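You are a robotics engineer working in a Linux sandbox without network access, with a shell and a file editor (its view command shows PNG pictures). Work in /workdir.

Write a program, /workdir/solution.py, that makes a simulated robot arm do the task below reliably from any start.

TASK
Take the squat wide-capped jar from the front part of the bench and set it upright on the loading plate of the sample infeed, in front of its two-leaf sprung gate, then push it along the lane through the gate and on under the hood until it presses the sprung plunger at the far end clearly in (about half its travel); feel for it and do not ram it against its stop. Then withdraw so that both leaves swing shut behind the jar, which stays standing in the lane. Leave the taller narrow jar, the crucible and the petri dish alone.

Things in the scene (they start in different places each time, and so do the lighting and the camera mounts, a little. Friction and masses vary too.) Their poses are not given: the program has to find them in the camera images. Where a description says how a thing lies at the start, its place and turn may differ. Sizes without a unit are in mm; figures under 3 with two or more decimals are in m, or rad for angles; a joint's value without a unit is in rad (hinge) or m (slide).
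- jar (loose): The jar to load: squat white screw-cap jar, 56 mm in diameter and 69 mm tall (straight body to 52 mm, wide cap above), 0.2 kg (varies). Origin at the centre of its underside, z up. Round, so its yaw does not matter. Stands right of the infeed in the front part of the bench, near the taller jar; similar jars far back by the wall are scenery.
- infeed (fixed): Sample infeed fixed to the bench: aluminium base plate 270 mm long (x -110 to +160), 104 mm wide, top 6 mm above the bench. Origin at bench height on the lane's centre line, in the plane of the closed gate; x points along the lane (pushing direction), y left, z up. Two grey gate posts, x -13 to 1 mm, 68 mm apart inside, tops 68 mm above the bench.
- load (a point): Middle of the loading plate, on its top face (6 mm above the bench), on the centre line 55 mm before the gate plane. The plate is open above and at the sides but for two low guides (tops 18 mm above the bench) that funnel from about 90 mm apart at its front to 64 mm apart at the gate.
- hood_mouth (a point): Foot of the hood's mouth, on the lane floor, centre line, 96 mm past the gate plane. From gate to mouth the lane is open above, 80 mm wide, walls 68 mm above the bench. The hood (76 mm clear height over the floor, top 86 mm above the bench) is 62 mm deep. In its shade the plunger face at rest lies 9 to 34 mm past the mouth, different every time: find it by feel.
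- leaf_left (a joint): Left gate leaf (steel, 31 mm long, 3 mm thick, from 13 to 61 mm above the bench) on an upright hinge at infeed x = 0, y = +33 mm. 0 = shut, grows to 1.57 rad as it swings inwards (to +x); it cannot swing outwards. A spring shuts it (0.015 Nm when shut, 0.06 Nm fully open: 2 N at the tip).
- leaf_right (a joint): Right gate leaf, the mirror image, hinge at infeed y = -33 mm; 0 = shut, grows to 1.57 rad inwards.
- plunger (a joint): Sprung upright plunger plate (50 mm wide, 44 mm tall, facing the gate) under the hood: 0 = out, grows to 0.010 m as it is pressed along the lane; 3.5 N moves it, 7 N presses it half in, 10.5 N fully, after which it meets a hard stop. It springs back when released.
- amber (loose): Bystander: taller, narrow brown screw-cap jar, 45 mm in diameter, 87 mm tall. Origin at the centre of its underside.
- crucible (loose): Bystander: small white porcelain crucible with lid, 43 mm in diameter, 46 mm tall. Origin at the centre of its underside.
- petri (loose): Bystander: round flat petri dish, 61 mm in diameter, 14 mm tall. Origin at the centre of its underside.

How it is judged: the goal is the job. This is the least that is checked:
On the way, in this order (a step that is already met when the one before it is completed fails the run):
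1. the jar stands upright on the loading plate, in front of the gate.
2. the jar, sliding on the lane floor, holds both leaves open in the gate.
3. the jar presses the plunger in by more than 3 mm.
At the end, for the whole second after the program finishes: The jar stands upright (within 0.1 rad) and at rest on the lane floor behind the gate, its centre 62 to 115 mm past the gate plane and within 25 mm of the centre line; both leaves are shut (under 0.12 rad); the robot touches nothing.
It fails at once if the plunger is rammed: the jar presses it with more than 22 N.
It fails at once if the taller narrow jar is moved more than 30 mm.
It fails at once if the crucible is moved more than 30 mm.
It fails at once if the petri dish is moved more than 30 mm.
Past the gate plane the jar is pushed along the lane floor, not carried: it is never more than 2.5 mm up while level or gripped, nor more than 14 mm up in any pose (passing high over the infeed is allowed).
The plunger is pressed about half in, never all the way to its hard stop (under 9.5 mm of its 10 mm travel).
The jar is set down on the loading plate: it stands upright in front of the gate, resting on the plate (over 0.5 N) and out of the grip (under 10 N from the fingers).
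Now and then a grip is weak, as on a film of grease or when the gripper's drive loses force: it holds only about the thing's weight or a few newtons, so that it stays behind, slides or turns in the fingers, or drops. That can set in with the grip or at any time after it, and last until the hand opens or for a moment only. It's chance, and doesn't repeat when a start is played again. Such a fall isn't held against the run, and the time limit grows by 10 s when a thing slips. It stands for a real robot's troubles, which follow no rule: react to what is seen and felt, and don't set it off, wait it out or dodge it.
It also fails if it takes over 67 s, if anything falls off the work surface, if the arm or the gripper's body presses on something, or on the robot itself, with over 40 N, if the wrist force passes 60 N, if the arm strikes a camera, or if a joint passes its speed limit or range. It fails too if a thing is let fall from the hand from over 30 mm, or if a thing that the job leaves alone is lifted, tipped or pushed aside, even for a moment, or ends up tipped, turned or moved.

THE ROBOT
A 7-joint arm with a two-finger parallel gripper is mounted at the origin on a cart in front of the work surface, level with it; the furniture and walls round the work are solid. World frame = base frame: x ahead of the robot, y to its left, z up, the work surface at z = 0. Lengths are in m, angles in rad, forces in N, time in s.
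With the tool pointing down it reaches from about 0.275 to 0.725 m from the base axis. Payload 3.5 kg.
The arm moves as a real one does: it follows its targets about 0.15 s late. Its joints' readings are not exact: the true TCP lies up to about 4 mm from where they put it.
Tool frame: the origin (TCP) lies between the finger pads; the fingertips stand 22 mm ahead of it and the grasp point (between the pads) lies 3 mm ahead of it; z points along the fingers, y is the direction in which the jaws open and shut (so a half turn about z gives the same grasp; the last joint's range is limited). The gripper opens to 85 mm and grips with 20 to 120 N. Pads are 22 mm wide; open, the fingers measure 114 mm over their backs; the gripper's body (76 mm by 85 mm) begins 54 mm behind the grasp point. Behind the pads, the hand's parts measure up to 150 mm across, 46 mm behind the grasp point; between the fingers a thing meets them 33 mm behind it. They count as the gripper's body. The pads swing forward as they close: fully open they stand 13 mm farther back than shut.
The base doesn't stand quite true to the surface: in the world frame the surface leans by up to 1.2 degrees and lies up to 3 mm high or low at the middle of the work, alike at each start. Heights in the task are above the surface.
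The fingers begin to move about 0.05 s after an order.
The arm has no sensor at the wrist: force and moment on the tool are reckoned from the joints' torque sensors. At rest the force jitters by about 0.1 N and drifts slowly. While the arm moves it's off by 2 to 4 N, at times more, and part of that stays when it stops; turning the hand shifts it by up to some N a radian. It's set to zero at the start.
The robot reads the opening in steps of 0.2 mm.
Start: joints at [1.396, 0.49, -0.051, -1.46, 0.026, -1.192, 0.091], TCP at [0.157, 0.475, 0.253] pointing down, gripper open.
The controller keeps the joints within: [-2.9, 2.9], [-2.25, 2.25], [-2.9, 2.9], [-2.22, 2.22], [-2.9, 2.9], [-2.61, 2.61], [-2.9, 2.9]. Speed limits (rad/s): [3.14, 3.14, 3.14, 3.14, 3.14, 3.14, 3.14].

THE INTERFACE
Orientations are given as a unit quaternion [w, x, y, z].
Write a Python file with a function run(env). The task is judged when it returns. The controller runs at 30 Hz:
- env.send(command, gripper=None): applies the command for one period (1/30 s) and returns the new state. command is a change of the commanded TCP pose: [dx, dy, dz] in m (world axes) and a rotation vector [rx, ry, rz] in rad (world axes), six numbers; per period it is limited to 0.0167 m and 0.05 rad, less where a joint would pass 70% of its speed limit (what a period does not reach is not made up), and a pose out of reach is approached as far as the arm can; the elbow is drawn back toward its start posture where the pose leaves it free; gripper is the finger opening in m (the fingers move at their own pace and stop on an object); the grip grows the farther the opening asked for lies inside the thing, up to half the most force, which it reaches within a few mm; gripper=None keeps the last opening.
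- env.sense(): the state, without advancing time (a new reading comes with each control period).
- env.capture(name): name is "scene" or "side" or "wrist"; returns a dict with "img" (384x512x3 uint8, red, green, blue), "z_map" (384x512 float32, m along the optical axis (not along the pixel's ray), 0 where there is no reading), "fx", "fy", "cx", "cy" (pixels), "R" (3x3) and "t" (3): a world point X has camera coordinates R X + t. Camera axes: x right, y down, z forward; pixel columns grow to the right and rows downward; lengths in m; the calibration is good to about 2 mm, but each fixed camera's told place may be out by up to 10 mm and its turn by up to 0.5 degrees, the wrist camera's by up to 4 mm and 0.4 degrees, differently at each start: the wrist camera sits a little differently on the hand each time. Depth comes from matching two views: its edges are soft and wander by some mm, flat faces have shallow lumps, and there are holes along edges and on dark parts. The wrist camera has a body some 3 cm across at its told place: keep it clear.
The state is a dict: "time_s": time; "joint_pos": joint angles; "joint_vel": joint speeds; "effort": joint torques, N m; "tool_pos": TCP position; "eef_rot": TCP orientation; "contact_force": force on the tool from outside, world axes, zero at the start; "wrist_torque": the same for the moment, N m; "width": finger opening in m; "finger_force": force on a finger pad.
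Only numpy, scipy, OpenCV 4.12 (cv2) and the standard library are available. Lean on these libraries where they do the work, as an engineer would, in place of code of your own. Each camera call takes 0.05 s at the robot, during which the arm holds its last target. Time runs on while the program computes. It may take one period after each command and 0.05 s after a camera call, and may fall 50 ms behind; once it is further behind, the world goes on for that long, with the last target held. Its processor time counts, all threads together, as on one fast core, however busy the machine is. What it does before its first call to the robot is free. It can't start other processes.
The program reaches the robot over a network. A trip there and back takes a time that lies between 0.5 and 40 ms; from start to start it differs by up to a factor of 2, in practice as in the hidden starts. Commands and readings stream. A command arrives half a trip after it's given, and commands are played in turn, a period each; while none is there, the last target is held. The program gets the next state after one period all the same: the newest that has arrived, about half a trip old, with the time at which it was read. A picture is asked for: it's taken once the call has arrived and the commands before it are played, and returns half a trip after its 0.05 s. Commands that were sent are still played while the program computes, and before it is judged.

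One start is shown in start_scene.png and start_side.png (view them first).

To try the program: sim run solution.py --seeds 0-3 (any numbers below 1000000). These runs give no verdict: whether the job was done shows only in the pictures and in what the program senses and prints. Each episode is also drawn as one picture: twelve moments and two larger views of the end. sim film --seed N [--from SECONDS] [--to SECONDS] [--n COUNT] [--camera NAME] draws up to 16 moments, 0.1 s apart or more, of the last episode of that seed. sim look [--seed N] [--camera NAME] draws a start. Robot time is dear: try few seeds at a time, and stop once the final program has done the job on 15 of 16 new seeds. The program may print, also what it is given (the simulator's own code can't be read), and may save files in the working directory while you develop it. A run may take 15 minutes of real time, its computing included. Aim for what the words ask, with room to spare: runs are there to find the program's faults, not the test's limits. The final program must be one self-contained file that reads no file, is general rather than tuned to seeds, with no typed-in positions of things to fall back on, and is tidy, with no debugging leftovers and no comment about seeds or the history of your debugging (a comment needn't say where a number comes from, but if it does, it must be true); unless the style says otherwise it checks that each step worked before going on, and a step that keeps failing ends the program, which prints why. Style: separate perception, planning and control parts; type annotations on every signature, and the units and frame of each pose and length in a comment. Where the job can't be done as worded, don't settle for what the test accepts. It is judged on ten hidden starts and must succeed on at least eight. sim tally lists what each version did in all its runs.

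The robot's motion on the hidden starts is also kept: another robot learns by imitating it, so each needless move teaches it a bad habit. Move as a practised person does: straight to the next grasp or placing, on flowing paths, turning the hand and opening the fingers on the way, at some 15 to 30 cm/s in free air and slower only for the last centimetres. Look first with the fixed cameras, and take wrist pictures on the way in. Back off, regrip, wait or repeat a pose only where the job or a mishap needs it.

```bash
cd /workdir; ls -la; sim --help; nproc; python3 -V
```

View /workdir/start_scene.png

View /workdir/start_side.png

```text
total 472
drwxr-xr-x  3 agent agent   4096 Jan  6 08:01 .
drwxr-xr-x 23 root  root    4096 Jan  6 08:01 ..
drwxr-xr-x  2 agent agent   4096 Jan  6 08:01 pics
-rw-r--r--  1 agent agent 237956 Jan  1  1970 start_scene.png
-rw-r--r--  1 agent agent 225812 Jan  1  1970 start_side.png
usage: sim [-h] {run,look,film,tally} ...

positional arguments:
  {run,look,film,tally}

options:
  -h, --help            show this help message and exit
4
Python 3.13.15
```

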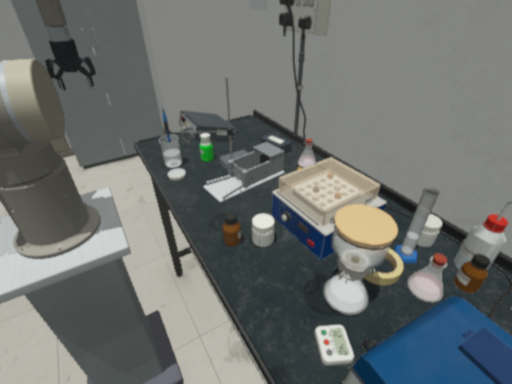

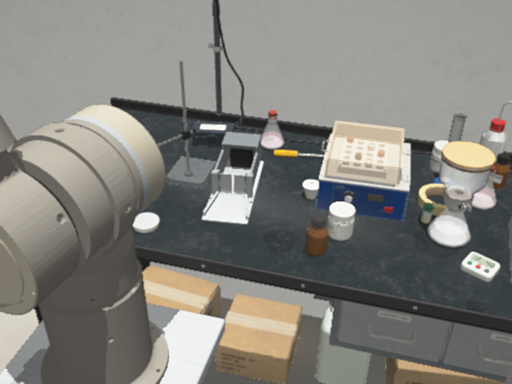

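```bash
cd /workdir; for c in run look film tally; do sim $c --help; done; ls pics; python3 -c "import numpy,scipy,cv2;print(numpy.__version__,scipy.__version__,cv2.__version__)"; python3 -c "import matplotlib"; sim tally
```

```text
usage: sim run [-h] [--seeds SEEDS] [--film] program

positional arguments:
  program

options:
  -h, --help     show this help message and exit
  --seeds SEEDS
  --film
usage: sim look [-h] [--seed SEED] [--camera CAMERA]

options:
  -h, --help       show this help message and exit
  --seed SEED
  --camera CAMERA
usage: sim film [-h] [--seed SEED] [--from START] [--to STOP] [--n N]
                [--camera CAMERA]

options:
  -h, --help       show this help message and exit
  --seed SEED
  --from START
  --to STOP
  --n N
  --camera CAMERA
usage: sim tally [-h] [program]

positional arguments:
  program

options:
  -h, --help  show this help message and exit
2.3.5 1.16.1 4.12.0
no runs yet
Traceback (most recent call last):
  File "<string>", line 1, in <module>
    import matplotlib
ModuleNotFoundError: No module named 'matplotlib'
```

```bash
cd /workdir; mkdir -p data dev; cat > dev/probe.py <<'E'
import pickle, os, time, numpy as np
def run(env):
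    s=env.sense()
    d={'state':s}
    for n in ('scene','side','wrist'):
        d[n]=env.capture(n)
    print(s)
    for n in ('scene','side','wrist'):
        c=d[n]; print(n,c['fx'],c['fy'],c['cx'],c['cy'],-np.array(c['R']).T@c['t'],np.round(c['R'],3), list(c))
    pickle.dump(d,open('/workdir/data/p_%d.pkl'%time.time_ns(),'wb'))
E
sim run dev/probe.py --seeds 0-5; ls data pics
```

```text
seed 0: ran (1.5 s)
  peaks (forces smoothed over 0.04 s; joint_speed as a share of its limit): {'wrist_N': 0.16, 'joint_speed': 0.0}
  printed:
    {'time_s': 0.0, 'joint_pos': array([ 1.39646899,  0.49788885, -0.04876659, -1.46028436,  0.02673442,
           -1.1922427 ,  0.09110244]), 'joint_vel': array([-3.35897002e-04,  9.80595586e-04,  2.85796949e-04, -6.79868547e-04,
            1.26767915e-03,  2.97971686e-03, -6.03741142e-05]), 'effort': array([-3.04874532e-01, -6.57462877e+01, -8.02317798e+00,  2.70569874e+01,
           -2.01092148e+00, -1.77616739e-01,  8.73214027e-03]), 'tool_pos': array([0.15580212, 0.47438287, 0.24903159]), 'eef_rot': array([ 0.00214342,  0.81024164,  0.58608111, -0.00358046]), 'contact_force': array([0., 0., 0.]), 'wrist_torque': array([-0.00400384, -0.00258983, -0.00602241]), 'finger_force': 0.0, 'width': 0.0854}
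    scene 290.51309091475986 290.51309091475986 252.35253270928035 187.97107944142314 [ 0.15839825 -0.78534092  0.52500648] [[ 0.86  -0.508 -0.045]
     [-0.318 -0.465 -0.826]
     [ 0.398  0.725 -0.562]] ['img', 'z_map', 'fx', 'fy', 'cx', 'cy', 'R', 't']
    side 570.7747690572232 570.7747690572232 265.73781518867764 192.68819799475287 [-0.57257188 -0.40988875  0.78398518] [[ 0.187 -0.982 -0.04 ]
     [-0.556 -0.072 -0.828]
     [ 0.81   0.177 -0.559]] ['img', 'z_map', 'fx', 'fy', 'cx', 'cy', 'R', 't']
    wrist 327.6843492954691 327.6843492954691 256.4458370668426 195.81394650645714 [0.18429217 0.54250694 0.36856032] [[ 0.95  -0.313 -0.001]
     [-0.299 -0.907  0.297]
     [-0.094 -0.282 -0.955]] ['img', 'z_map', 'fx', 'fy', 'cx', 'cy', 'R', 't']
seed 1: ran (1.51 s)
  peaks (forces smoothed over 0.04 s; joint_speed as a share of its limit): {'wrist_N': 0.16, 'joint_speed': 0.0}
  printed:
    {'time_s': 0.0, 'joint_pos': array([ 1.39647075,  0.49789046, -0.04876904, -1.46028611,  0.02673492,
           -1.19223805,  0.09109896]), 'joint_vel': array([-9.04341813e-05,  1.60398326e-03,  3.48833619e-03,  7.72277463e-04,
            1.47838609e-03,  1.70557319e-03,  4.20532293e-04]), 'effort': array([-3.03617850e-01, -6.57369368e+01, -8.01868266e+00,  2.70681186e+01,
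           -2.00259182e+00, -1.74025336e-01,  8.58573023e-03]), 'tool_pos': array([0.15580239, 0.47438314, 0.24903044]), 'eef_rot': array([ 0.00214327,  0.81024081,  0.58608227, -0.00357968]), 'contact_force': array([0., 0., 0.]), 'wrist_torque': array([ 0.00594298, -0.01359726,  0.00402289]), 'finger_force': 0.0, 'width': 0.0854}
    scene 290.51309091475986 290.51309091475986 252.35253270928035 187.97107944142314 [ 0.17629243 -0.76576827  0.52408244] [[ 0.86  -0.511 -0.018]
     [-0.299 -0.473 -0.829]
     [ 0.414  0.718 -0.56 ]] ['img', 'z_map', 'fx', 'fy', 'cx', 'cy', 'R', 't']
    side 570.7747690572232 570.7747690572232 265.73781518867764 192.68819799475287 [-0.55471059 -0.40575355  0.80762378] [[ 0.183 -0.983 -0.026]
     [-0.578 -0.086 -0.811]
     [ 0.795  0.163 -0.584]] ['img', 'z_map', 'fx', 'fy', 'cx', 'cy', 'R', 't']
    wrist 327.6843492954691 327.6843492954691 256.4458370668426 195.81394650645714 [0.1842786  0.54250968 0.36854428] [[ 0.95  -0.313 -0.001]
     [-0.299 -0.907  0.297]
     [-0.094 -0.282 -0.955]] ['img', 'z_map', 'fx', 'fy', 'cx', 'cy', 'R', 't']
seed 2: ran (1.52 s)
  peaks (forces smoothed over 0.04 s; joint_speed as a share of its limit): {'wrist_N': 0.16, 'joint_speed': 0.0}
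  printed:
    {'time_s': 0.0, 'joint_pos': array([ 1.39647311,  0.49789052, -0.04876791, -1.46028452,  0.026733  ,
           -1.19223664,  0.09110013]), 'joint_vel': array([ 2.38907612e-03,  2.27371984e-03,  2.68192245e-03, -1.90361244e-03,
            1.27116973e-03,  8.49079719e-04, -9.83459616e-05]), 'effort': array([-3.05043226e-01, -6.57455199e+01, -8.03265833e+00,  2.70568854e+01,
           -2.00835970e+00, -1.76982106e-01, -1.38234300e-03]), 'tool_pos': array([0.15580162, 0.47438489, 0.24903092]), 'eef_rot': array([ 0.00214279,  0.81023995,  0.58608346, -0.00357818]), 'contact_force': array([0., 0., 0.]), 'wrist_torque': array([ 0.00149672,  0.00780848, -0.00425279]), 'finger_force': 0.0, 'width': 0.0854}
    scene 290.51309091475986 290.51309091475986 252.35253270928035 187.97107944142314 [ 0.15248457 -0.78250501  0.52972835] [[ 0.865 -0.502 -0.013]
     [-0.295 -0.487 -0.822]
     [ 0.406  0.715 -0.569]] ['img', 'z_map', 'fx', 'fy', 'cx', 'cy', 'R', 't']
    side 570.7747690572232 570.7747690572232 265.73781518867764 192.68819799475287 [-0.54855499 -0.40826285  0.80332721] [[ 0.212 -0.976 -0.041]
     [-0.548 -0.084 -0.832]
     [ 0.809  0.199 -0.553]] ['img', 'z_map', 'fx', 'fy', 'cx', 'cy', 'R', 't']
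    wrist 327.6843492954691 327.6843492954691 256.4458370668426 195.81394650645714 [0.18426285 0.54251645 0.36852761] [[ 0.95  -0.313 -0.001]
     [-0.299 -0.907  0.297]
     [-0.094 -0.282 -0.955]] ['img', 'z_map', 'fx', 'fy', 'cx', 'cy', 'R', 't']
seed 3: ran (1.52 s)
  peaks (forces smoothed over 0.04 s; joint_speed as a share of its limit): {'wrist_N': 0.16, 'joint_speed': 0.0}
  printed:
    {'time_s': 0.0, 'joint_pos': array([ 1.39647141,  0.4978902 , -0.04876967, -1.46028472,  0.02673728,
           -1.19223898,  0.09110069]), 'joint_vel': array([ 0.00151288,  0.00260501,  0.00134472, -0.00151278,  0.00045793,
           -0.00058991, -0.00031725]), 'effort': array([-2.95549619e-01, -6.57415267e+01, -8.02777632e+00,  2.70483457e+01,
           -2.00860281e+00, -1.71554605e-01,  1.05373043e-02]), 'tool_pos': array([0.15580167, 0.47438354, 0.24903088]), 'eef_rot': array([ 0.00214231,  0.81024153,  0.58608127, -0.00358004]), 'contact_force': array([0., 0., 0.]), 'wrist_torque': array([-0.00395531, -0.00549859, -0.00840831]), 'finger_force': 0.0, 'width': 0.0854}
    scene 290.51309091475986 290.51309091475986 252.35253270928035 187.97107944142314 [ 0.16337186 -0.77001175  0.53443845] [[ 0.882 -0.471  0.009]
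     [-0.258 -0.497 -0.828]
     [ 0.395  0.728 -0.56 ]] ['img', 'z_map', 'fx', 'fy', 'cx', 'cy', 'R', 't']
    side 570.7747690572232 570.7747690572232 265.73781518867764 192.68819799475287 [-0.57292775 -0.40888648  0.8008826 ] [[ 0.234 -0.972  0.011]
     [-0.544 -0.141 -0.827]
     [ 0.806  0.188 -0.562]] ['img', 'z_map', 'fx', 'fy', 'cx', 'cy', 'R', 't']
    wrist 327.6843492954691 327.6843492954691 256.4458370668426 195.81394650645714 [0.18427118 0.54251259 0.36853581] [[ 0.95  -0.313 -0.001]
     [-0.299 -0.907  0.297]
     [-0.094 -0.282 -0.955]] ['img', 'z_map', 'fx', 'fy', 'cx', 'cy', 'R', 't']
seed 4: ran (1.5 s)
  peaks (forces smoothed over 0.04 s; joint_speed as a share of its limit): {'wrist_N': 0.16, 'joint_speed': 0.0}
  printed:
    {'time_s': 0.0, 'joint_pos': array([ 1.39647116,  0.49789053, -0.04876841, -1.46028331,  0.02673528,
           -1.1922391 ,  0.09109687]), 'joint_vel': array([ 8.57364981e-04,  9.30372645e-04,  9.05350952e-04, -2.83985155e-04,
            1.10171661e-03,  9.51800933e-05, -3.21599055e-04]), 'effort': array([-3.01687491e-01, -6.57530876e+01, -8.03119345e+00,  2.70586002e+01,
           -2.01285665e+00, -1.64671828e-01, -3.64759881e-03]), 'tool_pos': array([0.15580197, 0.47438431, 0.24903117]), 'eef_rot': array([ 0.00214248,  0.81023993,  0.58608348, -0.00357928]), 'contact_force': array([0., 0., 0.]), 'wrist_torque': array([ 0.01561773, -0.01121731,  0.01677166]), 'finger_force': 0.0, 'width': 0.0854}
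    scene 290.51309091475986 290.51309091475986 252.35253270928035 187.97107944142314 [ 0.16953842 -0.76069307  0.54946364] [[ 0.862 -0.507 -0.014]
     [-0.311 -0.506 -0.804]
     [ 0.401  0.697 -0.594]] ['img', 'z_map', 'fx', 'fy', 'cx', 'cy', 'R', 't']
    side 570.7747690572232 570.7747690572232 265.73781518867764 192.68819799475287 [-0.56587325 -0.40587362  0.80837438] [[ 0.202 -0.979 -0.004]
     [-0.551 -0.111 -0.827]
     [ 0.81   0.169 -0.562]] ['img', 'z_map', 'fx', 'fy', 'cx', 'cy', 'R', 't']
    wrist 327.6843492954691 327.6843492954691 256.4458370668426 195.81394650645714 [0.18428766 0.54250711 0.36855621] [[ 0.95  -0.313 -0.001]
     [-0.299 -0.907  0.297]
     [-0.094 -0.282 -0.955]] ['img', 'z_map', 'fx', 'fy', 'cx', 'cy', 'R', 't']
seed 5: ran (1.5 s)
  peaks (forces smoothed over 0.04 s; joint_speed as a share of its limit): {'wrist_N': 0.16, 'joint_speed': 0.0}
  printed:
    {'time_s': 0.0, 'joint_pos': array([ 1.39647154,  0.49788867, -0.04876886, -1.4602874 ,  0.02673562,
           -1.19224131,  0.09109634]), 'joint_vel': array([ 0.00051937,  0.00018783,  0.00218642, -0.00070604,  0.00119783,
           -0.00168566, -0.00129482]), 'effort': array([-2.97787251e-01, -6.57553588e+01, -8.02262319e+00,  2.70440415e+01,
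           -2.01454405e+00, -1.79304388e-01,  1.25481036e-02]), 'tool_pos': array([0.15580137, 0.47438184, 0.24903088]), 'eef_rot': array([ 0.00214387,  0.81023984,  0.58608359, -0.003581  ]), 'contact_force': array([0., 0., 0.]), 'wrist_torque': array([-0.00131988,  0.0035329 ,  0.00566327]), 'finger_force': 0.0, 'width': 0.0854}
    scene 290.51309091475986 290.51309091475986 252.35253270928035 187.97107944142314 [ 0.16720874 -0.75514987  0.52510913] [[ 0.849 -0.528 -0.028]
     [-0.308 -0.45  -0.838]
     [ 0.43   0.72  -0.544]] ['img', 'z_map', 'fx', 'fy', 'cx', 'cy', 'R', 't']
    side 570.7747690572232 570.7747690572232 265.73781518867764 192.68819799475287 [-0.5460405  -0.41611566  0.79546685] [[ 0.224 -0.974 -0.041]
     [-0.56  -0.095 -0.823]
     [ 0.797  0.207 -0.567]] ['img', 'z_map', 'fx', 'fy', 'cx', 'cy', 'R', 't']
    wrist 327.6843492954691 327.6843492954691 256.4458370668426 195.81394650645714 [0.18429541 0.5425091  0.36855706] [[ 0.95  -0.313 -0.001]
     [-0.299 -0.907  0.297]
     [-0.094 -0.282 -0.955]] ['img', 'z_map', 'fx', 'fy', 'cx', 'cy', 'R', 't']
6 run
data:
p_1799222542355235730.pkl
p_1799222542757877805.pkl
p_1799222542848464957.pkl
p_1799222543169572080.pkl
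p_1799222554934433411.pkl
p_1799222555782807364.pkl

pics:
```

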